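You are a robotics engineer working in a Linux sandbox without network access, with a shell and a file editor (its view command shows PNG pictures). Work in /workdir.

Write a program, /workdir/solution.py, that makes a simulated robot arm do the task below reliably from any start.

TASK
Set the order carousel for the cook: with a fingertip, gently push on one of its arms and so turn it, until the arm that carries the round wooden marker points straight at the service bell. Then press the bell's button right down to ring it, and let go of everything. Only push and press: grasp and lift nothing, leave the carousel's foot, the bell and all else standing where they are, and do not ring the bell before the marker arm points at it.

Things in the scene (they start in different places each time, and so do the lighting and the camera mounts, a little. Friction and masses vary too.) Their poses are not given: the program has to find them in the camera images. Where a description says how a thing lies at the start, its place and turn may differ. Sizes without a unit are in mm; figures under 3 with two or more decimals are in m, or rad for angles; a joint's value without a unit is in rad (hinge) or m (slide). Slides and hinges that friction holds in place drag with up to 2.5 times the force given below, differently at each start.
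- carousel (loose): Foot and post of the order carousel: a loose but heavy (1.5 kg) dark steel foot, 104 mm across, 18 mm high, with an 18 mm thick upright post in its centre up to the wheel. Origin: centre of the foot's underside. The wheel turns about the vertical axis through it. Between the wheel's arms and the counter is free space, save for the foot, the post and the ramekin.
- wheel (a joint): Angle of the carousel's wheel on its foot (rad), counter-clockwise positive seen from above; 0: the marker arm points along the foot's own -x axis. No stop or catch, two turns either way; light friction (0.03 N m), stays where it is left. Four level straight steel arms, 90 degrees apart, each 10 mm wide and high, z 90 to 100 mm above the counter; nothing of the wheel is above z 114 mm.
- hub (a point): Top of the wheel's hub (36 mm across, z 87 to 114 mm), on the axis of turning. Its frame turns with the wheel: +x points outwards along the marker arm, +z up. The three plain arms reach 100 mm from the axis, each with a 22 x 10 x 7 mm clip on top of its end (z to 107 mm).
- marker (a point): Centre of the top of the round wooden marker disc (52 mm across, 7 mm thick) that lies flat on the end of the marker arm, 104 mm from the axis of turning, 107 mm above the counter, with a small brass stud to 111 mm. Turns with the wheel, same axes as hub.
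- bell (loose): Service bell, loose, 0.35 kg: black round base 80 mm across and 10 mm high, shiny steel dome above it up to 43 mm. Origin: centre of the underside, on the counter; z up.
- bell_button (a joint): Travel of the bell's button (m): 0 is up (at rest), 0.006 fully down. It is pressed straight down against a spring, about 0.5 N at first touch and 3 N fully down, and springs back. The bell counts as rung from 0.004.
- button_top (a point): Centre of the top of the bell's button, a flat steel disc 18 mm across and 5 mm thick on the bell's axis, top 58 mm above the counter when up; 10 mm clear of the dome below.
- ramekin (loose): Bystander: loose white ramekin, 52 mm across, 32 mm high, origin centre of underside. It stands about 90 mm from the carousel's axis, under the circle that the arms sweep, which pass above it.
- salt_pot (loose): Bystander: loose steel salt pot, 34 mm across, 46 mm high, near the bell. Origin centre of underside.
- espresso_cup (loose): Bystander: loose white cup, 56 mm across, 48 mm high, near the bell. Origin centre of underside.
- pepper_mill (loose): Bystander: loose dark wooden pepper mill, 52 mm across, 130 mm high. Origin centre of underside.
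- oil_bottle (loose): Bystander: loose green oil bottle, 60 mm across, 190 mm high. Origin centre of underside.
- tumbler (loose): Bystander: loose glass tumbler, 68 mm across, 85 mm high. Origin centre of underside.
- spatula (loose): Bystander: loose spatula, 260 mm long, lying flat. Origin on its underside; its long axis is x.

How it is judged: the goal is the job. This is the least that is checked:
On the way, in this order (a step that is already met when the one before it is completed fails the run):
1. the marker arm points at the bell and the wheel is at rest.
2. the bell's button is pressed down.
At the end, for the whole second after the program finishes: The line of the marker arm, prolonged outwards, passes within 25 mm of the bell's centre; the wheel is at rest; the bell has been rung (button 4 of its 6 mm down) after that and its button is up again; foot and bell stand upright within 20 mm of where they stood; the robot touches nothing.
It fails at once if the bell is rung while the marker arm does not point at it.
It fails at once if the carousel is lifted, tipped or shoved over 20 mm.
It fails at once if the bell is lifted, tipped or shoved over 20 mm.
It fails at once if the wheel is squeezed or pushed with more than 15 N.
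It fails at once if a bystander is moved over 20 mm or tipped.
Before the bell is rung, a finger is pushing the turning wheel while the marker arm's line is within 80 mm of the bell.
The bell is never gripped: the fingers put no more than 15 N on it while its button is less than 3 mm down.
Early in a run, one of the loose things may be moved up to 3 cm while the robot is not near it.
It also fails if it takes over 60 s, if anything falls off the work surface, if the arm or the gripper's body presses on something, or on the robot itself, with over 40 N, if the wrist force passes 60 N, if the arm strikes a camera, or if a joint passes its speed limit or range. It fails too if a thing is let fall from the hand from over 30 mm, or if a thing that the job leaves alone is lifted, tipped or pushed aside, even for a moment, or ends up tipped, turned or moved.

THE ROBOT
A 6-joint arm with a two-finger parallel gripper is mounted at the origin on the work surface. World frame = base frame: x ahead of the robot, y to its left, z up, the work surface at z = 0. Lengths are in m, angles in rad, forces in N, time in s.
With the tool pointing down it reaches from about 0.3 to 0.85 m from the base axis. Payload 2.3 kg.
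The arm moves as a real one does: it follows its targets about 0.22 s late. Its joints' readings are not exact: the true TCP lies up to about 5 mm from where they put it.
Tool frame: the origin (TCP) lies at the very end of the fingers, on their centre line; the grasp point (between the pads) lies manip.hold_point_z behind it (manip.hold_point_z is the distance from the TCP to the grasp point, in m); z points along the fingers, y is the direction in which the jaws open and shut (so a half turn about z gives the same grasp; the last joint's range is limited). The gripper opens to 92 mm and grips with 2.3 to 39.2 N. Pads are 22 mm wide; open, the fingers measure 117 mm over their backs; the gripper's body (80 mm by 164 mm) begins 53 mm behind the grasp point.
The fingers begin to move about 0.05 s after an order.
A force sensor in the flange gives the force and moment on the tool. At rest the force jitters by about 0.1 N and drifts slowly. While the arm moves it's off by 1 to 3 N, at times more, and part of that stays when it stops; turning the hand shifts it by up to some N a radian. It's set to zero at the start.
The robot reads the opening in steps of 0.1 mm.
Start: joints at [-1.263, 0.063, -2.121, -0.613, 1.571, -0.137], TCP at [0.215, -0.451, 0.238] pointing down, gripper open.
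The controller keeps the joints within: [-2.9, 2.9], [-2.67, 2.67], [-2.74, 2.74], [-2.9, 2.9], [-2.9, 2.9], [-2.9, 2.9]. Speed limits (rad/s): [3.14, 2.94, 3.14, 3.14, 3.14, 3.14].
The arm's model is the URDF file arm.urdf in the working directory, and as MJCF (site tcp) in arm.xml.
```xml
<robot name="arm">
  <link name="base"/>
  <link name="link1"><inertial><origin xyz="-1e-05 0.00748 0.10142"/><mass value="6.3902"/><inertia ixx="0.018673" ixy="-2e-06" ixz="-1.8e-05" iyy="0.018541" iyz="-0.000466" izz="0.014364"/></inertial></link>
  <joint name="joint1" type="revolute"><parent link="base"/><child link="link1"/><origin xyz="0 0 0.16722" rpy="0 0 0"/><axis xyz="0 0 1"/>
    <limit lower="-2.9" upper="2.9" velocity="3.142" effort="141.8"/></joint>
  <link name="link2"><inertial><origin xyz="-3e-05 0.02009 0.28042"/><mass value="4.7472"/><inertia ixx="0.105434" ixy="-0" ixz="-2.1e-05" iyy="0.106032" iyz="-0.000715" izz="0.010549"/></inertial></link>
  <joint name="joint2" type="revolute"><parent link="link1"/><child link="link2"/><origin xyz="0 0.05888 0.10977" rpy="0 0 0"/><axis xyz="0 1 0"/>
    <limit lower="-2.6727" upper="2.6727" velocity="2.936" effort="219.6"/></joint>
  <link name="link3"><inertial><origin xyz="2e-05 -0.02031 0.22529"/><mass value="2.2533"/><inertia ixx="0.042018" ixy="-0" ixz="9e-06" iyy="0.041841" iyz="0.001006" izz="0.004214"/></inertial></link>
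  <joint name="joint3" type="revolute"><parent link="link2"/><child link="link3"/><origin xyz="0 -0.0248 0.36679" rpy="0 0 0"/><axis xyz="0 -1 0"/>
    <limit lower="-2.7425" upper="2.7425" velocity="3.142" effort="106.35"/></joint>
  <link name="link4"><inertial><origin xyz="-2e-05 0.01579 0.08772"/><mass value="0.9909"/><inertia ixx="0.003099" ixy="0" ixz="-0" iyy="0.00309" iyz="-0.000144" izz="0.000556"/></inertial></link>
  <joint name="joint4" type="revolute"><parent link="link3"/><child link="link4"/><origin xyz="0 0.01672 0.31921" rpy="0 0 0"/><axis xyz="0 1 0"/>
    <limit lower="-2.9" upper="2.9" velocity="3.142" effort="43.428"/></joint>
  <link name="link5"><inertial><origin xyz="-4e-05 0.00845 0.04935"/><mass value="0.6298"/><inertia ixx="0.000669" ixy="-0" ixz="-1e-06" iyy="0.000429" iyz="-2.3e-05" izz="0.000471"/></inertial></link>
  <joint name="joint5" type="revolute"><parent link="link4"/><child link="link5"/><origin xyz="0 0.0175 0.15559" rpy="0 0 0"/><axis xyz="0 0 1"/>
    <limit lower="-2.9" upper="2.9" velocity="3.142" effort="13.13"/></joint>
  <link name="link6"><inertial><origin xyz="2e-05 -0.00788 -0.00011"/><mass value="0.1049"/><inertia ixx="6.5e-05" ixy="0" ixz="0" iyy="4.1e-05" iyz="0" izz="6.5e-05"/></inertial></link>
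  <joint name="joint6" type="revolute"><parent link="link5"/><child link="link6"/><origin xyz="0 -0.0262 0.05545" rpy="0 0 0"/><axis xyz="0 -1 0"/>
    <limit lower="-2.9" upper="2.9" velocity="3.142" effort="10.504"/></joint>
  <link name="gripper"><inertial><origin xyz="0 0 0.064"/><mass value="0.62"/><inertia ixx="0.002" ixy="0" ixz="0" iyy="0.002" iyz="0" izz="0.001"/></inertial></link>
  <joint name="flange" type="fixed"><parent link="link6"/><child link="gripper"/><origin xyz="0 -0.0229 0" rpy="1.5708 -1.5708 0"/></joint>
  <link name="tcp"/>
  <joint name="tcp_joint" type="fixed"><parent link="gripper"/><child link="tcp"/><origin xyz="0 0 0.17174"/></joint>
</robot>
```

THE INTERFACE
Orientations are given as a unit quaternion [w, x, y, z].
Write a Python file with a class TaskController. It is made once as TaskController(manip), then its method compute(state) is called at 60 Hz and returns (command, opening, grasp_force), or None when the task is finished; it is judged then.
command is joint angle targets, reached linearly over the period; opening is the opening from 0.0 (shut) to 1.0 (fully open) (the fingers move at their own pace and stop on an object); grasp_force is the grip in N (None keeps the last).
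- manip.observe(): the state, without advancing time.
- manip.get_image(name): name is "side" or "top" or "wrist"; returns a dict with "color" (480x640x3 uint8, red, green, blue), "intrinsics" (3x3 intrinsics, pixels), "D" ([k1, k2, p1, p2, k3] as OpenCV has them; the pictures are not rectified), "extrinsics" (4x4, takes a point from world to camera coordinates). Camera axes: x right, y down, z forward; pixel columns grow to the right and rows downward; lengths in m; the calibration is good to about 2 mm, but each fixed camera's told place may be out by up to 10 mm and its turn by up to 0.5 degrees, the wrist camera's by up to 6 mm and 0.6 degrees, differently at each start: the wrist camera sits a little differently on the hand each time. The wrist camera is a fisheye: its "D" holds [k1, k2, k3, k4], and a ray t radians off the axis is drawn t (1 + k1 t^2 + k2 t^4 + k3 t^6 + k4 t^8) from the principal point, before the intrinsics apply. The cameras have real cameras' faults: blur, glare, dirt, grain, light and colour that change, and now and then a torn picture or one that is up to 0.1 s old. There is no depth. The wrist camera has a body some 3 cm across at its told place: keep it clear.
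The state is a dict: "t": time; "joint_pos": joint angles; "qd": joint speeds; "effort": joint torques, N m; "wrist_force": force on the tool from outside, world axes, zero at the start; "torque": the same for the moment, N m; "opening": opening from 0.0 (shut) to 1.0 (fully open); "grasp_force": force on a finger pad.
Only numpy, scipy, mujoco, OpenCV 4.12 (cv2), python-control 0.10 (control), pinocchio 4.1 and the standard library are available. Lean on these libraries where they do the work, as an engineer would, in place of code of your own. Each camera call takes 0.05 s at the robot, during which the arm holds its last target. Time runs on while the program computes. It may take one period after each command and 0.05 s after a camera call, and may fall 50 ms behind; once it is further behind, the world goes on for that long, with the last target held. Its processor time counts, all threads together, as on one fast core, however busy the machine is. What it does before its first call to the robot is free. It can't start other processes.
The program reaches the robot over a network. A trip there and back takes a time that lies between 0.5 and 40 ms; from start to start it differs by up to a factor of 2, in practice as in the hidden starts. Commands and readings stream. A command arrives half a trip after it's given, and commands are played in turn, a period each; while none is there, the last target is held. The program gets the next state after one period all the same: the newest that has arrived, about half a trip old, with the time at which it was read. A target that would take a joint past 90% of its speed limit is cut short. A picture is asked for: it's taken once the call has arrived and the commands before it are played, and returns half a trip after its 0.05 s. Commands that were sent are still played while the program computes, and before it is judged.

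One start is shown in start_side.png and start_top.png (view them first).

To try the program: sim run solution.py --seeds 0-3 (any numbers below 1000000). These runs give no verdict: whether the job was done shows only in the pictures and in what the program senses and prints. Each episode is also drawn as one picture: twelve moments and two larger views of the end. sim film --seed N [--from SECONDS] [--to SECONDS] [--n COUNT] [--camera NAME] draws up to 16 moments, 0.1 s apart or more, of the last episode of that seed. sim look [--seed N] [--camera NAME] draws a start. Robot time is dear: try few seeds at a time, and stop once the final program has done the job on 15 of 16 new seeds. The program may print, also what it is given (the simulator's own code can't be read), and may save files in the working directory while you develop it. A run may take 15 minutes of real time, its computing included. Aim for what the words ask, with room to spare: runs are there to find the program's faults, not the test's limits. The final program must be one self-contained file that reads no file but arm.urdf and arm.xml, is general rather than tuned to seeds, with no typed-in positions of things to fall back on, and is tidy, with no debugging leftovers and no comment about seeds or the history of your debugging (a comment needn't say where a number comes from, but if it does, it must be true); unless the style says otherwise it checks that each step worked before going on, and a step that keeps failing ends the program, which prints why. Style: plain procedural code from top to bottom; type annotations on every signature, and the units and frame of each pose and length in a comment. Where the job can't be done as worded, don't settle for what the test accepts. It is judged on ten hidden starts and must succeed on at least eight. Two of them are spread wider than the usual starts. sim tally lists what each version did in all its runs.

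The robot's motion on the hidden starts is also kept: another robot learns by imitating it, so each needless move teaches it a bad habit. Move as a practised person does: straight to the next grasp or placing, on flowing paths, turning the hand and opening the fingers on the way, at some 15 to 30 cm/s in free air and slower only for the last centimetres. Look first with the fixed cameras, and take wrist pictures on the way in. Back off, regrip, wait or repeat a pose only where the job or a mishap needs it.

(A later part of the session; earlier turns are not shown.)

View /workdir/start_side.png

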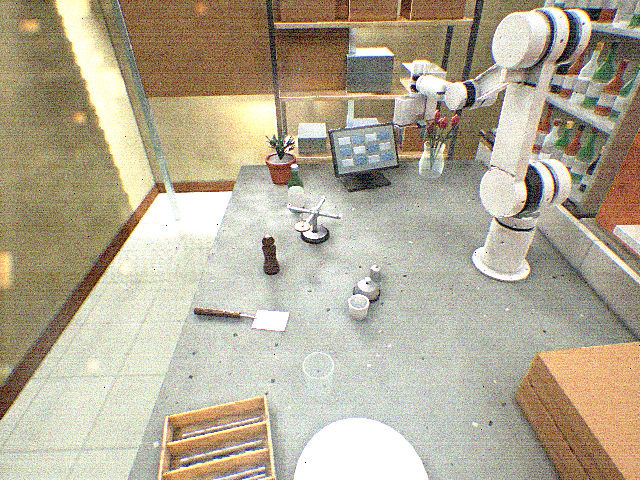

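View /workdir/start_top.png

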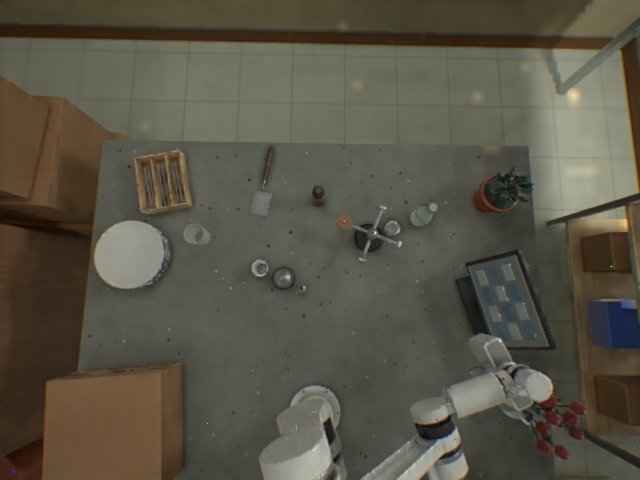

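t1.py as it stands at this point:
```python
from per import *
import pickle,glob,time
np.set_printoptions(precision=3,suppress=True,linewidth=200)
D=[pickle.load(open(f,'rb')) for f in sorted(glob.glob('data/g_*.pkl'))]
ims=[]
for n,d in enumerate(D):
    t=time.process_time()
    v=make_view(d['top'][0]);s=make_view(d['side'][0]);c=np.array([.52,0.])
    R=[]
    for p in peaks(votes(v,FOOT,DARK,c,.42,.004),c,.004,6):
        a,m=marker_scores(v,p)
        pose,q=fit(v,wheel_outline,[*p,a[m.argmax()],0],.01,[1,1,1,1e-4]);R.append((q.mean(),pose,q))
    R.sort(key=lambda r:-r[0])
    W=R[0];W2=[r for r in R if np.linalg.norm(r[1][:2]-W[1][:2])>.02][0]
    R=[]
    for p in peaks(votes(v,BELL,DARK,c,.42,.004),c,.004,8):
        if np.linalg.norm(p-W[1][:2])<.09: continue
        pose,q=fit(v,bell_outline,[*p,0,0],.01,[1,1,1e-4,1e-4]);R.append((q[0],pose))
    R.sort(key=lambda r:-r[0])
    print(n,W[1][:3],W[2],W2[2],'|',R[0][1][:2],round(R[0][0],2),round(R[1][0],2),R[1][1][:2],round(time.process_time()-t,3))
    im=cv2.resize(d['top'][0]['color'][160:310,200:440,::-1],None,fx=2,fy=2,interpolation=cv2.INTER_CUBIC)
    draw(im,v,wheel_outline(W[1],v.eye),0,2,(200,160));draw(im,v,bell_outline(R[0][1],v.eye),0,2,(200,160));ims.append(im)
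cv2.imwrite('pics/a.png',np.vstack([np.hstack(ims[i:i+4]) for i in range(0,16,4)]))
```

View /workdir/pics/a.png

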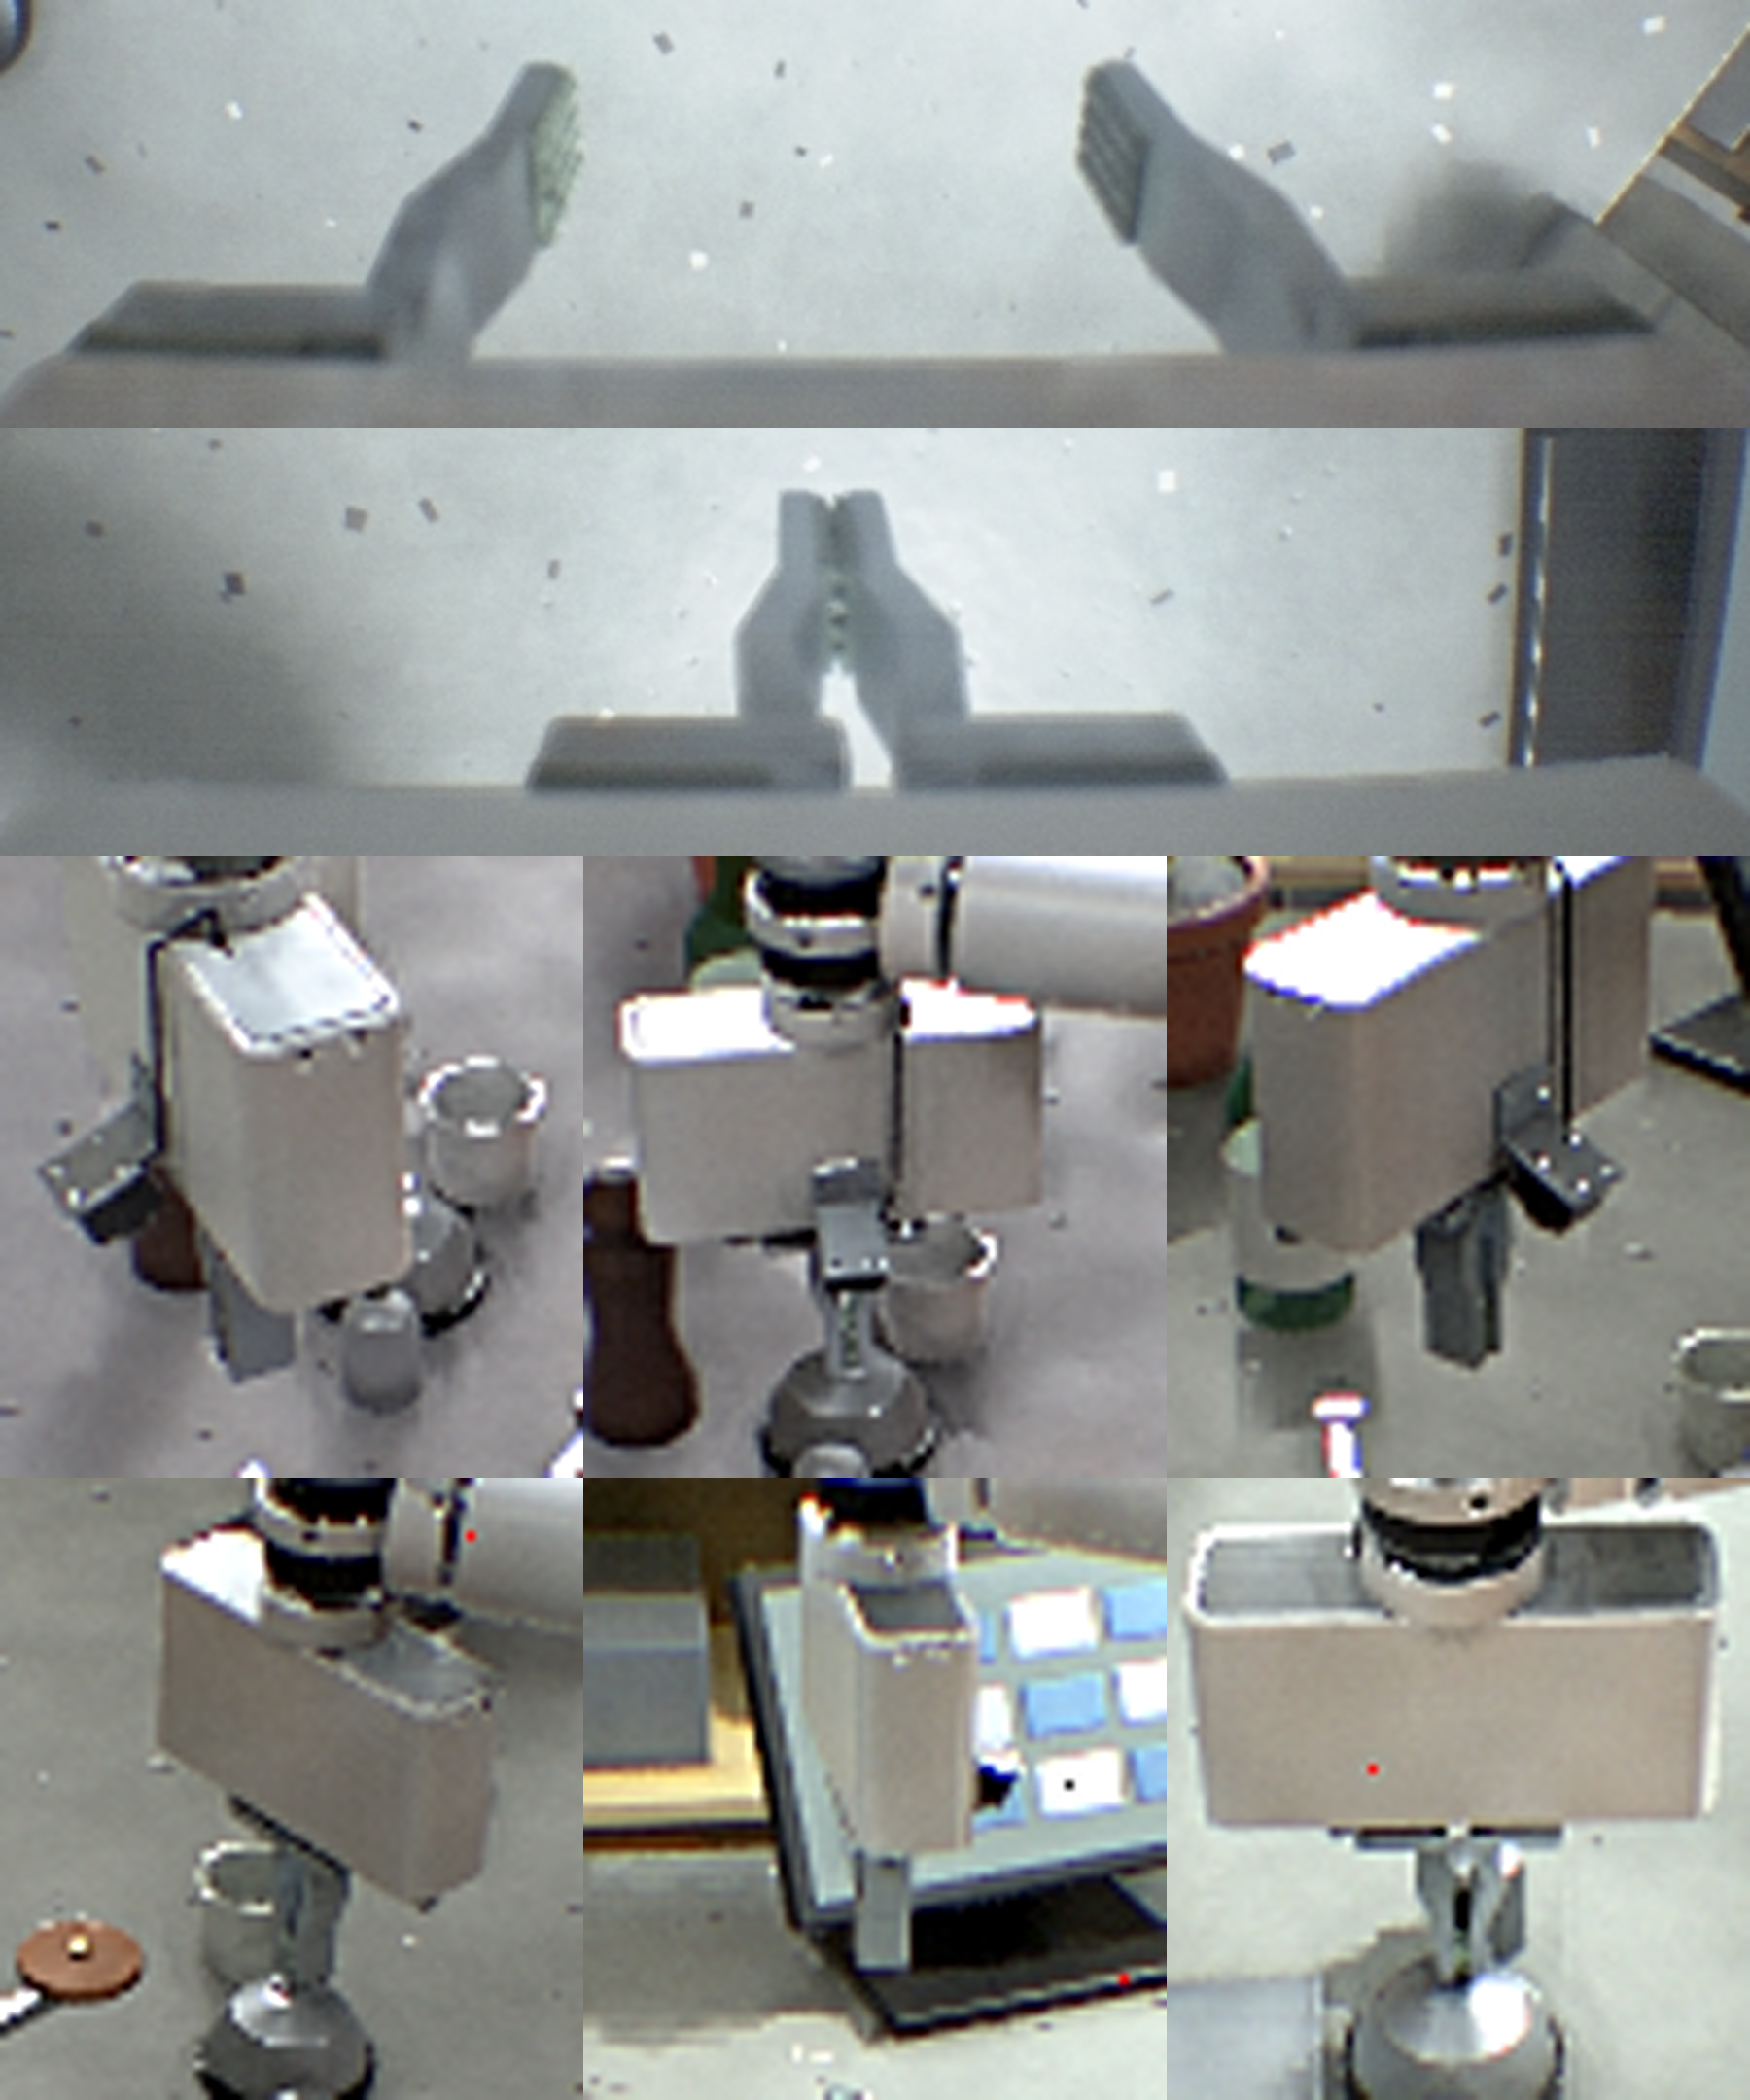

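```bash
cd /workdir; cat > solution.py <<'E'
"""Turn the order carousel until its marker arm points at the bell, then ring the bell.

The fixed cameras find the things. The shut fingers dip in behind one arm and push it
round, the hand turning with the wheel so that the wrist camera keeps watching it.
The button is then pressed by feel.

Lengths are in m, angles in rad, times in s and forces in N. Positions are in the world
frame, and level angles run counter-clockwise from world +x, unless a comment says otherwise.
The fingers always point straight down; "yaw" is the level angle of the tool's x axis,
which is the side that the wrist camera is on.
"""
from collections.abc import Callable, Generator
from dataclasses import dataclass, field
from pathlib import Path
from typing import Any

import cv2
import mujoco
import numpy as np

Array = np.ndarray
Motion = Generator[None, None, Any]  # yields once per control period
OutlineModel = Callable[[Array, Array], Array]

# ---- The things. A profile lists (radius, height above the counter) of a round body, m.
FOOT = np.array([[0.051, 0.000], [0.051, 0.012], [0.046, 0.018]])
DISC = np.array([[0.0254, 0.100], [0.0254, 0.107]])
BELL = np.array([[0.040, 0.000], [0.040, 0.008], [0.036, 0.018], [0.030, 0.030]])
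MARKER_REACH = 0.104                 # m, from the wheel's axis to the marker's centre
ARM_HALF_WIDTH = 0.005               # m
ARM_BOTTOM, ARM_TOP = 0.090, 0.100   # m, world z
BUTTON_UP, BUTTON_DOWN = 0.058, 0.052  # m, world z of the button's top
MARKER_SIZE = (0.026, 0.111)         # m, radius and world z of the top
MILL_SIZE = (0.026, 0.130)           # m, likewise
BOTTLE_SIZE = (0.030, 0.190)         # m, likewise

# ---- Seeing.
DARK, WOOD, GREEN = 0, 1, 2          # layers of a view
PLAIN = 2                            # an edge is of kind DARK or WOOD (inside), or PLAIN (either way)
WORK_AREA_CENTRE = np.array([0.55, 0.0])  # m, world xy: middle of the square that is searched
WORK_AREA_HALF = 0.44                # m
SEARCH_HALF = 0.05                   # m, how far a thing may be from where it was last seen
WHEEL_SEEN, BELL_SEEN = 0.30, 0.28   # least share of an outline that must lie on edges
MOVED = 0.008                        # m, a smaller shift between two looks is taken for noise

# ---- Moving.
PERIOD = 1 / 60                      # s
LAG = 0.25                           # s, how long the arm needs to catch up with its target
JOINT_LIMITS = np.array([2.9, 2.67, 2.74, 2.9, 2.9, 2.9]) - 0.02  # rad
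YAW_RANGE = 2.55                     # rad, planned turn of the last joint either way
TRAVEL_SPEED, YAW_SPEED = 0.28, 1.6  # m/s, rad/s
RAMP = 0.6                           # s, to get up to speed
GRIP = 10.0                          # N, holds the fingers shut
CLEAR_Z = 0.145                      # m, world z of the TCP when passing over the wheel
# Boxes round the hand: (x from, x to, half width in y, height of the underside above the TCP),
# tool frame, m.
HAND_BOXES = np.array([[-0.013, 0.013, 0.042, 0.045],   # finger carriers
                       [-0.040, 0.040, 0.082, 0.064],   # gripper body
                       [0.040, 0.105, 0.025, 0.120]])   # wrist camera
SIGHT_BOX = np.array([[0.020, 0.070, 0.020, 0.045]])    # the wrist camera's view of the bell

# ---- Pushing the wheel.
PUSH_RADIUS = 0.060                  # m, from the wheel's axis to the TCP
PUSH_Z = 0.084                       # m, world z of the TCP
PUSH_SPEED = 1.4                     # rad/s
ENTRY_ANGLE = 0.68                   # rad, the fingers go down this far behind the arm
TOUCH_ANGLE = 0.25                   # rad, they touch it when this far behind
ARM_PENALTY = (0.8, 0.0, 0.4, 0.0)   # rad; the marker is best in view when a side arm is pushed
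MISS_ALLOWED = 0.015                 # m, between the marker arm's line and the bell's centre

# ---- Pressing the button.
CREEP_Z = BUTTON_UP + 0.009          # m, world z of the TCP from which it feels its way down
CREEP_SPEED, PRESS_SPEED = 0.012, 0.004  # m/s, before and after the button is felt
TOUCH_FORCE, BOTTOM_FORCE = 1.2, 4.2     # N; the spring alone gives 3 N at most
TRIES = 3


class StepFailed(Exception):
    """A step kept failing; the message says why."""


@dataclass
class View:
    layers: Array      # per pixel: darkness, woodiness and greenness, in log units
    intrinsics: Array
    distortion: Array
    extrinsics: Array  # world to camera
    eye: Array         # m, world xyz of the camera


@dataclass
class Stroke:
    change: Array      # of the hand's coordinates
    start: float       # s, on the robot's clock
    duration: float    # s
    ramp: float        # s


@dataclass
class Robot:
    """The hand's coordinates are (x, y, z, yaw, swing), in m and rad, world frame: the TCP
    lies PUSH_RADIUS from (x, y) in the direction `swing`, so an arc is a change of swing.
    They are commanded as a sum of smooth strokes, which may overlap."""
    manip: Any
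    model: mujoco.MjModel
    data: mujoco.MjData
    state: dict[str, Any]
    joints: Array      # rad, last commanded
    goal: Array        # the hand's coordinates once all strokes are done
    camera_at: Array   # m, the wrist camera's told place in the tool frame
    strokes: list[Stroke] = field(default_factory=list)
    clock: float = 0.0  # s of commands sent


@dataclass
class Scene:
    axis: Array        # m, world xy of the wheel's axis
    angle: float       # rad, direction of the marker arm
    to_bell: Array     # m, world axes, from the wheel's axis to the bell's
    tall: Array        # m, a row of (world x, y, radius, height) for the mill and the bottle
    top_bell: Array    # m, world xy of the bell as the top camera has it
    side_axis: Array | None  # m, world xy of the wheel's axis as the side camera has it
    mount_error: Array = field(default_factory=lambda: np.zeros(2))  # m, along and across yaw
    sightings: list[Array] = field(default_factory=list)  # (axis x, y, yaw, uncertainty in m)


# ============================================================ Geometry

def wrap(angle: Any) -> Any:
    return (angle + np.pi) % (2 * np.pi) - np.pi


def unit(angle: Any) -> Array:
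    return np.stack([np.cos(angle), np.sin(angle)], axis=-1)


def direction(vector: Array) -> float:
    return float(np.arctan2(vector[1], vector[0]))


def rotation(angle: float) -> Array:
    return np.array([unit(angle), unit(angle + np.pi / 2)]).T


def tool_pose(robot: Robot, joints: Array) -> tuple[Array, Array]:
    """Position (m) and rotation matrix of the TCP in the world frame."""
    robot.data.qpos[:] = joints
    mujoco.mj_kinematics(robot.model, robot.data)
    site = robot.data.site("tcp")
    return site.xpos.copy(), site.xmat.reshape(3, 3).copy()


def solve_joints(robot: Robot, tcp: Array, yaw: float, rounds: int) -> Array:
    """Joint angles that put the TCP at `tcp` (m, world xyz), found from the last command."""
    cos, sin = unit(yaw)
    wanted = np.array([[cos, sin, 0], [sin, -cos, 0], [0, 0, -1]])
    joints, jacobian = robot.joints, np.zeros((6, 6))
    for _ in range(rounds):
        position, turn = tool_pose(robot, joints)
        mujoco.mj_comPos(robot.model, robot.data)
        mujoco.mj_jacSite(robot.model, robot.data, jacobian[:3], jacobian[3:], robot.model.site("tcp").id)
        error = np.r_[tcp - position, cv2.Rodrigues(wanted @ turn.T)[0][:, 0]]
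        step = np.linalg.solve(jacobian.T @ jacobian + 1e-5 * np.eye(6), jacobian.T @ error)
        joints = joints + step / max(1.0, np.abs(step).max() / 0.3)
    return joints


def neutral_yaw(robot: Robot, place: Array) -> float:
    """The yaw at which the last joint is mid-range with the TCP over `place` (m, world xy)."""
    return float(solve_joints(robot, np.r_[place, CLEAR_Z], robot.goal[3], 12)[0])


def clearance(boxes: Array, tcp: Array, yaw: float, things: Array) -> float:
    """Least level gap (m) between boxes on the hand and things (x, y, radius, height) that reach them."""
    local = (things[:, :2] - tcp[:2]) @ rotation(yaw)
    along = np.maximum(boxes[:, :1] - local[:, 0], local[:, 0] - boxes[:, 1:2]).clip(min=0)
    across = (np.abs(local[:, 1]) - boxes[:, 2:3]).clip(min=0)
    reaches = things[:, 3] + 0.004 > tcp[2] + boxes[:, 3:4]
    return float(np.min(np.hypot(along, across) - things[:, 2], where=reaches, initial=1.0))


def miss_distance(scene: Scene) -> float:
    """How far (m) the marker arm's line, prolonged outwards, passes from the bell's centre."""
    error = min(abs(wrap(direction(scene.to_bell) - scene.angle)), np.pi / 2)
    return float(np.linalg.norm(scene.to_bell) * np.sin(error))


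# ============================================================ Seeing
# A thing's pose is (x, y, angle, lift): world xy in m, the marker arm's direction in rad, and
# how much higher than its model it seems, in m, which takes up the error in the camera's height.
# An outline has a row per point: world xyz in m, the level outward normal, and the edge's kind.

def take_view(manip: Any, camera: str) -> View:
    picture = manip.get_image(camera)
    colour = cv2.GaussianBlur(picture["color"].astype(np.float32), (0, 0), 0.8)
    floor = np.float32(2 + 0.15 * np.mean(cv2.mean(colour)[:3]))
    mix = np.float32([[-0.3, -0.5, -0.2], [1.0, -0.3, -0.7], [-0.6, 1.0, -0.4]])
    extrinsics = np.asarray(picture["extrinsics"], float)
    return View(cv2.transform(cv2.log(colour + floor), mix), np.asarray(picture["intrinsics"], float),
                np.asarray(picture["D"], float), extrinsics, -extrinsics[:3, :3].T @ extrinsics[:3, 3])


def project(view: View, points: Array) -> Array:
    """Pixels of world points (m)."""
    local = points.reshape(-1, 3) @ view.extrinsics[:3, :3].T + view.extrinsics[:3, 3]
    local[:, 2] = local[:, 2].clip(min=1e-3)
    if len(view.distortion) == 4:
        pixels = cv2.fisheye.distortPoints((local[:, :2] / local[:, 2:])[None], view.intrinsics, view.distortion)
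    else:
        pixels = cv2.projectPoints(local, np.zeros(3), np.zeros(3), view.intrinsics, view.distortion)[0]
    return pixels.reshape(*points.shape[:-1], 2).astype(np.float32)


def sample(view: View, pixels: Array) -> Array:
    """The layers at a 2-D array of pixels; NaN outside the picture."""
    return cv2.remap(view.layers, pixels, None, cv2.INTER_LINEAR, borderValue=(np.nan,) * 3)


def plan_view(view: View, centre: Array, cells: int, step: float, z: float) -> Array:
    """The picture as it falls on the level plane at world `z`: rows along x, columns along y,
    `cells` cells of `step` m to each side of `centre` (m, world xy)."""
    knots, size = 32, 2 * cells + 1
    offsets = np.linspace(-cells * step, cells * step, knots)
    x, y = np.meshgrid(centre[0] + offsets, centre[1] + offsets, indexing="ij")
    pixels = project(view, np.dstack([x, y, np.full_like(x, z)]))
    index = np.linspace(0, knots - 1, size, dtype=np.float32)
    return sample(view, cv2.remap(pixels, *np.meshgrid(index, index), cv2.INTER_LINEAR,
                                  borderMode=cv2.BORDER_REPLICATE))


def round_outline(profile: Array, centre: Array, eye: Array, count: int, kind: int) -> Array:
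    """Silhouette of a round body standing at `centre` (m, world xy), seen from `eye` (m, world xyz)."""
    normals = unit(np.arange(count) * 2 * np.pi / count)
    juts = ((normals @ (centre - eye[:2]))[:, None] + profile[:, 0]) / (eye[2] - profile[:, 1])
    radius, z = profile[juts.argmax(axis=1)].T
    return np.c_[centre + normals * radius[:, None], z, normals, np.full(count, kind)]


def bell_outline(pose: Array, eye: Array) -> Array:
    return round_outline(BELL, pose[:2], eye, 48, DARK)


def wheel_outline(pose: Array, eye: Array) -> Array:
    parts = [round_outline(FOOT, pose[:2], eye, 48, DARK),
             round_outline(DISC, pose[:2] + MARKER_REACH * unit(pose[2]), eye, 48, WOOD)]
    for arm in range(4):
        along, across = rotation(pose[2] + arm * np.pi / 2).T
        radii = np.linspace(0.026, 0.084 if arm else 0.072, 8)[:, None]  # m, clear of hub, clip and disc
        for normal in (across, -across):
            z = ARM_BOTTOM if normal @ (eye[:2] - pose[:2]) > ARM_HALF_WIDTH else ARM_TOP
            parts.append(np.c_[pose[:2] + radii * along + ARM_HALF_WIDTH * normal,
                               np.tile([z, *normal, PLAIN], (len(radii), 1))])
    return np.vstack(parts)


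def round_votes(view: View, profile: Array, kind: int, centre: Array, half: float, step: float) -> Array:
    """A map of how well a round body's outline matches the edges, for each place within `half` m
    of `centre` (m, world xy)."""
    z = profile[:2, 1].mean()
    outline = round_outline(profile, centre, view.eye, 96, kind)
    shadow = view.eye[:2] + (outline[:, :2] - view.eye[:2]) * (view.eye[2] - z) / (view.eye[2] - outline[:, 2:3])
    cells = np.round((shadow - centre) / step).astype(int)
    margin = np.abs(cells).max() + 1
    layer = plan_view(view, centre, int(half / step) + margin, step, z)[..., kind]
    fall = -np.nan_to_num(cv2.Sobel(layer, cv2.CV_32F, 0, 1) + 1j * cv2.Sobel(layer, cv2.CV_32F, 1, 0)) / 8
    size = np.abs(fall) + 1e-9
    votes = 0
    for harmonic in (1, 2):  # together they reward only edges that face the way the outline does
        edges = (fall / size) ** harmonic * size / (size + 8 * step)
        template = np.zeros((2 * margin + 1,) * 2, np.complex64)
        np.add.at(template, tuple((cells + margin).T), (outline[:, 3] + 1j * outline[:, 4]) ** harmonic)
        votes += cv2.matchTemplate(np.dstack([edges.real, edges.imag]).astype(np.float32),
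                                   np.dstack([template.real, template.imag]), cv2.TM_CCORR)
    return votes


def best_places(votes: Array, centre: Array, step: float, count: int) -> list[Array]:
    """World xy (m) of the highest separate peaks of a map laid out as by plan_view."""
    votes, places = votes.copy(), []
    for _ in range(count):
        column, row = cv2.minMaxLoc(votes)[3]
        places.append(centre + (np.array([row, column]) - len(votes) // 2) * step)
        cv2.circle(votes, (column, row), int(0.015 / step), float(votes.min()), -1)
    return places


def nearest_edges(view: View, outline: Array, reach: float, pixel: float) -> tuple[Array, Array, Array]:
    """For each outline point: the offset (m) along its normal to the best edge within `reach` m,
    that edge's weight (0 to 1), and whether the point is in the picture. `pixel` is in m."""
    offsets = np.linspace(-reach, reach, 2 * int(2 * reach / pixel) + 1, dtype=np.float32)
    step, kind, rows = offsets[1] - offsets[0], outline[:, 5:6], np.arange(len(outline))
    span = reach * np.c_[outline[:, 3:5], np.zeros(len(outline))]
    inner, outer = project(view, np.stack([outline[:, :3] - span, outline[:, :3] + span]))[:, :, None]
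    values = sample(view, inner + (outer - inner) * (0.5 + 0.5 * offsets[:, None] / np.float32(reach)))
    in_picture = np.isfinite(values).all(axis=(1, 2))
    fall = np.nan_to_num(-np.gradient(values, axis=1)) * pixel / step
    strength = np.where(kind == PLAIN, np.abs(fall[..., DARK]), np.where(kind == WOOD, fall[..., WOOD], fall[..., DARK]))
    before, here, after = strength[:, :-2], strength[:, 1:-1], strength[:, 2:]
    peaks = np.where((here >= before) & (here > after), here, 0).clip(min=0)
    best = (peaks * np.exp(-(offsets[1:-1] / reach) ** 2)).argmax(axis=1)
    before, here, after = before[rows, best], here[rows, best], after[rows, best]
    between = np.clip(0.5 * (after - before) / np.maximum(2 * here - before - after, 1e-9), -0.5, 0.5)
    faint = 0.005 * np.sqrt(pixel / 0.001) + 0.4 * np.median(np.abs(strength))
    weight = peaks[rows, best] ** 2 / (peaks[rows, best] ** 2 + faint ** 2)
    return offsets[best + 1] + between * step, weight * in_picture, in_picture


def fit_outline(view: View, model: OutlineModel, guess: Array) -> tuple[Array, float]:
    """The pose near `guess` that lays the model's outline on the picture's edges, and the share of
    the outline that then lies on one."""
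    pixel = np.linalg.norm(view.eye - [*guess[:2], 0.05]) / view.intrinsics[0, 0]  # m
    leeway = np.array([0.05, 0.05, 1.0, 0.008])  # how far each part of the pose may stray from the guess
    stiffness = (2 * pixel / leeway) ** 2
    pose = guess.copy()
    for reach in np.geomspace(max(0.008, 3 * pixel), max(0.003, 2 * pixel), 4):
        outline = model(pose, view.eye - [0, 0, pose[3]])
        outline[:, 2] += pose[3]
        offset, weight, in_picture = nearest_edges(view, outline, reach, pixel)
        normals, spokes = outline[:, 3:5], outline[:, :2] - pose[:2]
        jacobian = np.c_[normals, spokes[:, 0] * normals[:, 1] - spokes[:, 1] * normals[:, 0],
                         (normals * (outline[:, :2] - view.eye[:2])).sum(axis=1) / (view.eye[2] - outline[:, 2])]
        change = np.zeros(4)
        for scale in np.geomspace(reach, 0.4 * reach, 4):
            trust = weight / (1 + ((offset - jacobian @ change) / scale) ** 2) ** 2
            change = np.linalg.solve(jacobian.T @ (trust[:, None] * jacobian) + np.diag(stiffness),
                                     jacobian.T @ (trust * offset) + stiffness * (guess - pose))
        pose += change
    on_edge = weight * np.exp(-((offset - jacobian @ change) / max(0.8 * pixel, 0.0012)) ** 2)
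    return pose, float(on_edge.sum() / max(in_picture.sum(), 0.7 * len(outline)))


def find_wheel(view: View, centre: Array, half: float, candidates: int,
               angle: float = 0.0, spread: float = np.pi) -> Array | None:
    """The wheel's pose, with its axis within `half` m of `centre` (m, world xy) and its marker
    within `spread` rad of `angle`; None if it is not seen."""
    step, marker_step = (0.004 if half > 0.1 else 0.002), 0.003  # m
    angles = angle + np.arange(-spread, spread, 0.025)
    fits = []
    for place in best_places(round_votes(view, FOOT, DARK, centre, half, step), centre, step, candidates):
        votes = cv2.dilate(round_votes(view, DISC, WOOD, place, 0.115, marker_step), np.ones((3, 3)))
        cells = np.round(unit(angles) * MARKER_REACH / marker_step).astype(int) + len(votes) // 2
        along_circle = np.convolve(votes[tuple(cells.T)], [1, 2, 1], "same")
        fits.append(fit_outline(view, wheel_outline, np.r_[place, angles[along_circle.argmax()], 0]))
    pose, share = max(fits, key=lambda fit: fit[1])
    return pose if share > WHEEL_SEEN else None


def dark_ring(view: View, place: Array) -> float:
    """How far the bell's base, at `place` (m, world xy), is darker than both the dome inside it
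    and the counter outside, from 0 to 1."""
    radii = np.array([0.026, 0.038, 0.048])[:, None, None]  # m
    level = place + radii * unit(np.arange(48) * np.pi / 24)
    dome, base, counter = sample(view, project(view, np.dstack([level, np.full((3, 48), 0.01)])))[..., DARK]
    return float(np.nan_to_num(np.tanh((base - np.maximum(dome, counter)) / 0.08)).clip(min=0).mean())


def find_bell(view: View, centre: Array, half: float, candidates: int, axis: Array) -> Array | None:
    """World xy (m) of the bell within `half` m of `centre` and away from the wheel's `axis`."""
    step = 0.004 if half > 0.1 else 0.002  # m
    best, best_score = None, 0.0
    for place in best_places(round_votes(view, BELL, DARK, centre, half, step), centre, step, candidates):
        if np.linalg.norm(place - axis) > FOOT[0, 0] + BELL[0, 0]:
            pose, share = fit_outline(view, bell_outline, np.r_[place, 0, 0])
            score = share + dark_ring(view, pose[:2])
            if share > BELL_SEEN and score > max(best_score, 2 * BELL_SEEN):
                best, best_score = pose[:2], score
    return best


def find_tall_things(top: View, side: View) -> Array:
    """Rows of (world x, y, radius, height), m, for the mill and the bottle: the places whose
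    upright line has the thing's colour in both views."""
    step = 0.005  # m
    cells = int(WORK_AREA_HALF / step)
    things = []
    for size, heights, colour in ((MILL_SIZE, (0.02, 0.05, 0.08, 0.11), (0.5, 1.0, 0.0)),
                                  (BOTTLE_SIZE, (0.10, 0.12, 0.14), (0.0, 0.0, 1.0))):
        scores = []
        for view in (top, side):
            layers = np.array([plan_view(view, WORK_AREA_CENTRE, cells, step, z) @ np.float32(colour) for z in heights])
            layers = np.nan_to_num(layers - np.nanmedian(layers[0, ::4, ::4]))
            scores.append(cv2.GaussianBlur(np.sqrt(layers.clip(min=0)).mean(axis=0), (0, 0), 2))
        things.append([*best_places(scores[0] * scores[1], WORK_AREA_CENTRE, step, 1)[0], *size])
    return np.array(things)


def survey(manip: Any) -> Scene:
    """Find everything with the fixed cameras."""
    for _ in range(2 * TRIES):
        top = take_view(manip, "top")
        wheel = find_wheel(top, WORK_AREA_CENTRE, WORK_AREA_HALF, 6)
        bell = None if wheel is None else find_bell(top, WORK_AREA_CENTRE, WORK_AREA_HALF, 10, wheel[:2])
        if bell is not None:
            side = take_view(manip, "side")
            from_side = find_wheel(side, wheel[:2], SEARCH_HALF, 2, wheel[2], 0.3)
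            return Scene(wheel[:2], wheel[2], bell - wheel[:2], find_tall_things(top, side), bell,
                         None if from_side is None else from_side[:2])
    raise StepFailed(f"the top camera does not show the {'carousel' if wheel is None else 'bell'}")


def follow_moved_carousel(robot: Robot, scene: Scene) -> None:
    """Look again from the side, which the arm does not hide, in case the carousel was moved."""
    if scene.side_axis is not None:
        pose = find_wheel(take_view(robot.manip, "side"), scene.side_axis, SEARCH_HALF, 2, scene.angle, 0.5)
        if pose is not None and np.linalg.norm(shift := pose[:2] - scene.side_axis) > MOVED:
            print(f"The carousel was moved by {1000 * np.linalg.norm(shift):.0f} mm.")
            scene.side_axis, scene.axis, scene.to_bell = pose[:2], scene.axis + shift, scene.to_bell - shift


def follow_moved_bell(robot: Robot, scene: Scene) -> None:
    """Look again from the top in case the bell was moved."""
    place = find_bell(take_view(robot.manip, "top"), scene.top_bell, SEARCH_HALF, 2, scene.axis)
    if place is not None and np.linalg.norm(shift := place - scene.top_bell) > MOVED:
        print(f"The bell was moved by {1000 * np.linalg.norm(shift):.0f} mm.")
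        scene.top_bell, scene.to_bell = place, scene.to_bell + shift


def hand_in(robot: Robot, view: View) -> tuple[Array, float]:
    """World xy (m) of the TCP, and the yaw, at the time of a wrist picture."""
    across = view.extrinsics[0]  # the picture's x axis is the tool's y axis
    yaw = float(np.arctan2(across[0], -across[1]))
    return view.eye[:2] - rotation(yaw) @ (robot.camera_at[:2] * [1, -1]), yaw


def watch_wheel(robot: Robot, scene: Scene, angle: float, spread: float) -> View | None:
    """Update the wheel from a wrist picture, in which the marker is within `spread` rad of `angle`.
    An error in the camera's mount turns with the hand while the axis stays put, so sightings at
    different yaws tell the two apart."""
    view = take_view(robot.manip, "wrist")
    pose = find_wheel(view, scene.axis, SEARCH_HALF, 1, angle, spread)
    if pose is None:
        return None
    state = robot.manip.observe()
    (now, turn), (soon, turn_soon) = (tool_pose(robot, state["joint_pos"] + dt * state["qd"]) for dt in (0, 0.05))
    drift = np.linalg.norm((soon - now + (turn_soon - turn) @ robot.camera_at)[:2])  # m, if the picture is old
    scene.sightings.append(np.r_[pose[:2], hand_in(robot, view)[1], 0.001 + drift])
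    rows, values = [np.c_[np.zeros((2, 2)), np.eye(2)] / 0.005], [np.zeros(2)]
    for x, y, yaw, uncertainty in scene.sightings:
        rows.append(np.c_[np.eye(2), rotation(yaw)] / uncertainty)
        values.append(np.array([x, y]) / uncertainty)
    scene.axis, scene.mount_error = np.linalg.lstsq(np.vstack(rows), np.hstack(values))[0].reshape(2, 2)
    scene.angle = pose[2]
    return view


def watch_bell(robot: Robot, scene: Scene) -> bool:
    """Update the bell's place from a wrist picture."""
    view = take_view(robot.manip, "wrist")
    place = find_bell(view, scene.axis + scene.to_bell, SEARCH_HALF, 2, scene.axis)
    if place is not None:
        scene.to_bell = place - rotation(hand_in(robot, view)[1]) @ scene.mount_error - scene.axis
    return place is not None


# ============================================================ Moving

def progress(stroke: Stroke, clock: float) -> float:
    """The share of a stroke that is done: steady speed between two cosine ramps."""
    def covered(t: float) -> float:
        if t > stroke.ramp:
            return t - stroke.ramp / 2
        return (t - stroke.ramp / np.pi * np.sin(np.pi * t / stroke.ramp)) / 2

    elapsed = min(max(clock - stroke.start, 0.0), stroke.duration)
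    whole = stroke.duration - stroke.ramp
    if elapsed < stroke.duration / 2:
        return covered(elapsed) / whole
    return 1 - covered(stroke.duration - elapsed) / whole


def tcp_of(coordinates: Array) -> Array:
    """World xyz (m) of the TCP for the hand's coordinates."""
    return np.r_[coordinates[:2] + PUSH_RADIUS * unit(coordinates[4]), coordinates[2]]


def next_command(robot: Robot) -> Array:
    robot.clock += PERIOD
    robot.strokes = [s for s in robot.strokes if s.start + s.duration > robot.clock]
    now = robot.goal - sum(s.change * (1 - progress(s, robot.clock)) for s in robot.strokes)
    robot.joints = solve_joints(robot, tcp_of(now), now[3], 2).clip(-JOINT_LIMITS, JOINT_LIMITS)
    return robot.joints


def add_stroke(robot: Robot, duration: float, delay: float = 0.0, xy: Array | None = None,
               z: float | None = None, yaw: float | None = None, swing: float | None = None) -> None:
    """Bring the TCP to world `xy` and `z` (m) and the hand to `yaw` and `swing`, where given,
    on top of the strokes under way."""
    goal = robot.goal.copy()
    for index, value in ((2, z), (3, yaw), (4, swing)):
        if value is not None:
            goal[index] = value
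    if xy is not None:
        goal[:2] = xy - PUSH_RADIUS * unit(goal[4])
    robot.strokes.append(Stroke(goal - robot.goal, robot.clock + delay, duration, min(RAMP, duration / 2)))
    robot.goal = goal


def stroke_time(amount: float, speed: float) -> float:
    """Duration (s) of a stroke over `amount` at no more than `speed`."""
    cruise = abs(amount) / speed
    return cruise + RAMP if cruise > RAMP else max(0.5, 2 * np.sqrt(cruise * RAMP))


def travel_time(robot: Robot, xy: Array, yaw: float) -> float:
    return max(stroke_time(np.linalg.norm(xy - tcp_of(robot.goal)[:2]), TRAVEL_SPEED),
               stroke_time(yaw - robot.goal[3], YAW_SPEED))


def wait(seconds: float) -> Motion:
    """Let the strokes play."""
    for _ in range(round(seconds / PERIOD)):
        yield


def look_until_seen(look: Callable[[], Any], what: str) -> Motion:
    for _ in range(3 * TRIES):
        if seen := look():
            return seen
        yield from wait(0.1)
    raise StepFailed(f"the wrist camera does not show the {what}")


# ============================================================ Turning the wheel

def plan_push(robot: Robot, scene: Scene) -> tuple[int, int, float]:
    """Which arm to push (quarter turns from the marker arm), which way (+1 is counter-clockwise),
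    and the yaw to enter at, with the camera over the hub."""
    neutral = neutral_yaw(robot, scene.axis)
    plans = []
    for sense in (1, -1):
        turn = sense * (direction(scene.to_bell) - scene.angle) % (2 * np.pi)
        sweep = sense * (turn + ENTRY_ANGLE - TOUCH_ANGLE)
        for arm in range(4):
            yaw = scene.angle + arm * np.pi / 2 - sense * ENTRY_ANGLE + np.pi
            middle = wrap(yaw + sweep / 2 - neutral)
            yaw = neutral + middle - sweep / 2
            beyond_range = max(0.0, abs(middle) + abs(sweep) / 2 - YAW_RANGE)
            cost = 10 * turn + 0.5 * abs(yaw - robot.goal[3]) + ARM_PENALTY[arm] + 100 * beyond_range
            plans.append((cost, arm, sense, yaw))
    return min(plans)[1:]


def reach_in(robot: Robot, scene: Scene, arm: int, sense: int, yaw: float) -> Motion:
    """Bring the fingers down behind the arm. Returns False, still above the wheel, if the marker
    turns out not to be where the plan has it."""
    planned_angle = scene.angle
    tcp = tcp_of(robot.goal)
    robot.goal[4] = yaw + np.pi
    robot.goal[:2] = tcp[:2] - PUSH_RADIUS * unit(robot.goal[4])

    def aim_at_gap(duration: float) -> None:
        turned = wrap(scene.angle - planned_angle)
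        swing = yaw + np.pi + turned
        add_stroke(robot, duration, xy=scene.axis + PUSH_RADIUS * unit(swing), yaw=yaw + turned, swing=swing)

    duration = max(1.2, travel_time(robot, scene.axis - PUSH_RADIUS * unit(yaw), yaw))
    aim_at_gap(duration)
    add_stroke(robot, 1.3, delay=duration - 0.9, z=CLEAR_Z)
    yield from wait(duration - 0.45)
    follow_moved_carousel(robot, scene)
    aim_at_gap(0.5)
    yield from wait(0.45)
    yield from look_until_seen(lambda: watch_wheel(robot, scene, planned_angle, np.pi), "carousel")
    if abs(wrap(scene.angle - planned_angle)) > 0.3:
        yield from wait(0.5)
        return False
    aim_at_gap(0.45)
    add_stroke(robot, 0.9, z=PUSH_Z)
    yield from wait(0.35)
    if watch_wheel(robot, scene, scene.angle, 0.3):
        aim_at_gap(0.4)
    yield from wait(0.25)
    return True


def turn_left(scene: Scene, sense: int) -> float:
    """The angle (rad) that the wheel has yet to be pushed through; negative once it is a little past."""
    return (sense * (direction(scene.to_bell) - scene.angle) + 1.0) % (2 * np.pi) - 1.0


def watch_push(robot: Robot, scene: Scene, arm: int, sense: int) -> Motion:
    """Update the wheel while it is pushed. Returns the TCP's world xy (m) and the yaw at that time."""
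    def look() -> View | None:
        finger = direction(tool_pose(robot, robot.state["joint_pos"])[0][:2] - scene.axis)
        pushed_to = finger + sense * TOUCH_ANGLE - arm * np.pi / 2
        touching = sense * wrap(pushed_to - scene.angle) > 0
        return watch_wheel(robot, scene, pushed_to if touching else scene.angle, 0.45)

    view = yield from look_until_seen(look, "carousel")
    return hand_in(robot, view)


def aim_push(robot: Robot, scene: Scene, arm: int, sense: int, hand: tuple[Array, float],
             short_by: float, duration: float) -> None:
    """Carry the hand on round the axis, from where it was seen, until the marker is `short_by` rad
    from the bell."""
    spoke, yaw = hand[0] - scene.axis, hand[1]
    behind = sense * wrap(scene.angle + arm * np.pi / 2 - direction(spoke))
    slack = max(0.0, behind - TOUCH_ANGLE - 0.08)  # rad, before the fingers can touch the arm
    turn = sense * (turn_left(scene, sense) + slack - short_by)
    yaw = robot.goal[3] + wrap(yaw + turn - robot.goal[3])
    add_stroke(robot, duration, xy=scene.axis + rotation(turn) @ spoke, yaw=yaw, swing=yaw + np.pi)


def push_round(robot: Robot, scene: Scene, arm: int, sense: int) -> Motion:
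    """Push the arm round in one sweep that stops a little short, and finish on what the camera shows."""
    follow_moved_bell(robot, scene)
    sweep = sense * max(0.0, turn_left(scene, sense) + ENTRY_ANGLE - TOUCH_ANGLE - 0.17)
    duration = stroke_time(sweep, PUSH_SPEED)
    add_stroke(robot, duration, yaw=robot.goal[3] + sweep, swing=robot.goal[4] + sweep)
    if duration > 1.7:
        yield from wait(duration - 1.1)
        follow_moved_bell(robot, scene)
        yield from wait(0.3)
        hand = yield from watch_push(robot, scene, arm, sense)
        aim_push(robot, scene, arm, sense, hand, 0.12, 0.8)
        duration = 0.8
    yield from wait(duration - 0.15)
    hand = yield from watch_push(robot, scene, arm, sense)
    for _ in range(2 * TRIES):
        aim_push(robot, scene, arm, sense, hand, 0.0, 0.55)
        yield from wait(0.55 + LAG + 0.1)
        hand = yield from watch_push(robot, scene, arm, sense)
        if turn_left(scene, sense) < 0.018 or miss_distance(scene) < 0.005:
            return
    raise StepFailed("the wheel does not follow the fingers")


def lift_out(robot: Robot, scene: Scene, sense: int) -> Motion:
    """Ease off the arm and start to rise, then see that the wheel has stayed."""
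    add_stroke(robot, 0.4, swing=robot.goal[4] - sense * 0.13)
    add_stroke(robot, 0.75, delay=0.1, z=CLEAR_Z)
    yield from wait(0.5)
    yield from look_until_seen(lambda: watch_wheel(robot, scene, scene.angle, 0.45), "carousel")


def set_wheel(robot: Robot, scene: Scene) -> Motion:
    """One go at turning the marker to the bell; the hand is left rising out of the wheel."""
    arm, sense, yaw = plan_push(robot, scene)
    if (yield from reach_in(robot, scene, arm, sense, yaw)):
        yield from push_round(robot, scene, arm, sense)
        yield from lift_out(robot, scene, sense)


# ============================================================ Ringing the bell

def plan_press(robot: Robot, scene: Scene) -> float:
    """The nearest yaw at which the hand, with the button down, is clear of the marker and the tall things."""
    bell = scene.axis + scene.to_bell
    tcp = np.r_[bell, BUTTON_DOWN]
    things = np.vstack([scene.tall, np.r_[scene.axis + MARKER_REACH * unit(scene.angle), MARKER_SIZE]])
    neutral = neutral_yaw(robot, bell)
    yaws = np.clip(robot.goal[3] + np.arange(-60, 61) * 0.08, neutral - YAW_RANGE - 0.2, neutral + YAW_RANGE + 0.2)

    def cost(yaw: float) -> float:
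        tight = max(0.0, 0.025 - clearance(HAND_BOXES, tcp, yaw, things))
        hidden = clearance(SIGHT_BOX, tcp, yaw, things) < 0
        return abs(yaw - robot.goal[3]) + 400 * tight + 3 * hidden

    return min(yaws, key=cost)


def go_to_bell(robot: Robot, scene: Scene) -> Motion:
    """Travel to above the bell, over whatever is on the way, and find it with the wrist camera."""
    start, bell = tcp_of(robot.goal)[:2], scene.axis + scene.to_bell
    yaw = plan_press(robot, scene)
    duration = max(0.9, travel_time(robot, bell, yaw))
    way = np.linspace(start, bell, 20)[:, None]
    passed = np.linalg.norm(way - scene.tall[:, :2], axis=2).min(axis=0) < scene.tall[:, 2] + 0.04
    height = max([CLEAR_Z, *(scene.tall[passed, 3] + 0.025)])
    if height > CLEAR_Z:
        add_stroke(robot, 0.6, z=height)
        yield from wait(0.3)
    add_stroke(robot, duration, xy=bell, yaw=yaw)
    add_stroke(robot, 0.8, delay=duration - 0.35, z=0.125)
    yield from wait(duration + 0.05)
    yield from look_until_seen(lambda: watch_bell(robot, scene), "bell")


def lower_to_button(robot: Robot, scene: Scene) -> Motion:
    """Come down to just above the button, with a last look on the way."""
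    add_stroke(robot, 0.4, xy=scene.axis + scene.to_bell)
    add_stroke(robot, 0.9, z=CREEP_Z)
    yield from wait(0.35)
    if watch_bell(robot, scene):
        add_stroke(robot, 0.4, xy=scene.axis + scene.to_bell)
    yield from wait(0.45)


def press_button(robot: Robot) -> Motion:
    """Press down until the button bottoms. Returns whether its spring and then its stop were felt."""
    forces, free_force, touch_z = [], None, None  # N upwards; N with nothing touched; m, world z
    while robot.goal[2] > BUTTON_DOWN - 0.009:
        robot.goal[2] -= PERIOD * (CREEP_SPEED if touch_z is None else PRESS_SPEED)
        yield
        z = tool_pose(robot, robot.state["joint_pos"])[0][2]
        forces.append(robot.state["wrist_force"][2])
        if free_force is None or z > BUTTON_UP + 0.007:
            free_force = np.median(forces[-15:])
        elif touch_z is None and np.mean(forces[-5:]) > free_force + TOUCH_FORCE:
            touch_z = z
        elif touch_z is not None and np.mean(forces[-3:]) > free_force + BOTTOM_FORCE:
            return touch_z - z > 0.002 and abs(z - BUTTON_DOWN) < 0.008
    return False


def rise(robot: Robot) -> Motion:
    add_stroke(robot, 0.8, z=max(robot.goal[2], CLEAR_Z))
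    yield from wait(0.8)


# ============================================================ The job

def do_job(robot: Robot) -> Motion:
    scene = survey(robot.manip)
    turns = presses = 0
    while presses < TRIES:
        if turns == 0 or miss_distance(scene) > MISS_ALLOWED:
            if turns == TRIES:
                raise StepFailed(f"the marker arm still misses the bell by {1000 * miss_distance(scene):.0f} mm")
            if turns:
                yield from rise(robot)
            yield from set_wheel(robot, scene)
            turns += 1
            continue
        yield from go_to_bell(robot, scene)
        if miss_distance(scene) > MISS_ALLOWED:
            continue
        yield from lower_to_button(robot, scene)
        if miss_distance(scene) > MISS_ALLOWED + 0.003:
            continue
        rung = yield from press_button(robot)
        yield from rise(robot)
        if rung:
            print(f"Rang the bell; the marker arm's line passes {1000 * miss_distance(scene):.0f} mm from it.")
            return
        presses += 1
    raise StepFailed("the bell's button was not felt to go down")


def run(robot: Robot) -> Motion:
    try:
        yield from do_job(robot)
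    except StepFailed as failure:
        print(f"Stopped: {failure}.")
        yield from rise(robot)


def connect(manip: Any) -> Robot:
    model = mujoco.MjModel.from_xml_path(str(Path(__file__).with_name("arm.xml")))
    state = manip.observe()
    robot = Robot(manip, model, mujoco.MjData(model), state, np.array(state["joint_pos"]), np.zeros(5), np.zeros(3))
    tcp, turn = tool_pose(robot, robot.joints)
    robot.goal = np.r_[tcp - [PUSH_RADIUS, 0, 0], direction(turn[:, 0]), 0.0]
    robot.camera_at = turn.T @ (take_view(manip, "wrist").eye - tcp)
    return robot


class TaskController:
    def __init__(self, manip: Any) -> None:
        cv2.setNumThreads(1)
        self.robot = connect(manip)
        self.job = run(self.robot)

    def compute(self, state: dict[str, Any]) -> tuple[Array, float, float] | None:
        self.robot.state = state
        try:
            next(self.job)
        except StopIteration:
            return None
        return next_command(self.robot), 0.0, GRIP
E
cat > t1.py <<'E'
import solution as S, numpy as np, cv2
import pickle,glob,time
cv2.setNumThreads(1)
np.set_printoptions(precision=3,suppress=True,linewidth=220)
D=[pickle.load(open(f,'rb')) for f in sorted(glob.glob('data/g_*.pkl'))]
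rec=[]
of=S.fit_outline
def f(v,m,g):
    p,s=of(v,m,g);rec.append((m.__name__,p,s,S.dark_ring(v,p[:2]),v.eye[1]>.5));return p,s
S.fit_outline=f
class M:
    def __init__(s,d,i): s.d=d;s.i=i
    def get_image(s,c): return s.d[c][s.i]
ims=[]
for n,d in enumerate(D):
  sx=[]
  for i in (2,1,0):
    rec.clear();t=time.process_time();sc=S.survey(M(d,i));t=time.process_time()-t;sx.append(np.r_[sc.side_axis if sc.side_axis is not None else [9,9],sc.top_bell,S.direction(sc.to_bell)])
  w=[r for r in rec if r[0][0]=='w' and not r[4]];b=[r for r in rec if r[0][0]=='b']
  near=lambda r,p:np.linalg.norm(r[1][:2]-p)<.02
  print(n,sc.axis,'w %.2f/%.2f'%(max(r[2] for r in w if near(r,sc.axis)),max(r[2] for r in w if not near(r,sc.axis))),
   'b',np.array(max((r[2:4] for r in b if near(r,sc.top_bell)),key=sum)),np.array(max((r[2:4] for r in b if not near(r,sc.top_bell)),key=sum)),
   'side %.2f'%max(r[2] for r in rec if r[4]),(sx[-1][:2]-sc.axis)*1000//1,np.ptp(sx,axis=0)*1000//1,'tall',np.linalg.norm(sc.tall[:,:2]-sc.axis,axis=1),np.linalg.norm(sc.tall[:,:2]-sc.top_bell,axis=1),round(t,2))
  im=d['top'][0]['color'][...,::-1].copy();v=S.take_view(M(d,0),'top')
  for x,y,r,h in sc.tall:
      p=S.project(v,np.array([[x,y,0],[x,y,h]])).round().astype(int);cv2.line(im,tuple(map(int,p[0])),tuple(map(int,p[1])),(0,0,255),1)
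  ims.append(cv2.resize(im[150:300,220:460],None,fx=2,fy=2))
cv2.imwrite('pics/a.png',np.vstack([np.hstack(ims[i:i+4]) for i in range(0,16,4)]))
P=[pickle.load(open(f,'rb')) for f in sorted(glob.glob('data/p_*.pkl'))]
np.set_printoptions(precision=4)
for log,pics,(W,B) in P:
    for tag,c,p,st in pics:
        v=S.take_view(M({c:[p]},0),c);rec.clear();t=time.process_time()
        if c!='top' and tag in('hi','mov','mid','low','push','end','up'):
            r=S.find_wheel(v,W[:2],.05,1 if c=='wrist' else 2,np.pi);print(tag,c,r,round(max(x[2] for x in rec),2),round(time.process_time()-t,3))
        if c!='side' and tag in('bellhi','bellmid','belllow') or c=='top':
            rec.clear();t=time.process_time();r=S.find_bell(v,B[:2],.05,2,W[:2]);print(tag,c,'bell',r,np.array([x[2:4] for x in rec]).ravel(),round(time.process_time()-t,3))
E
python t1.py
```

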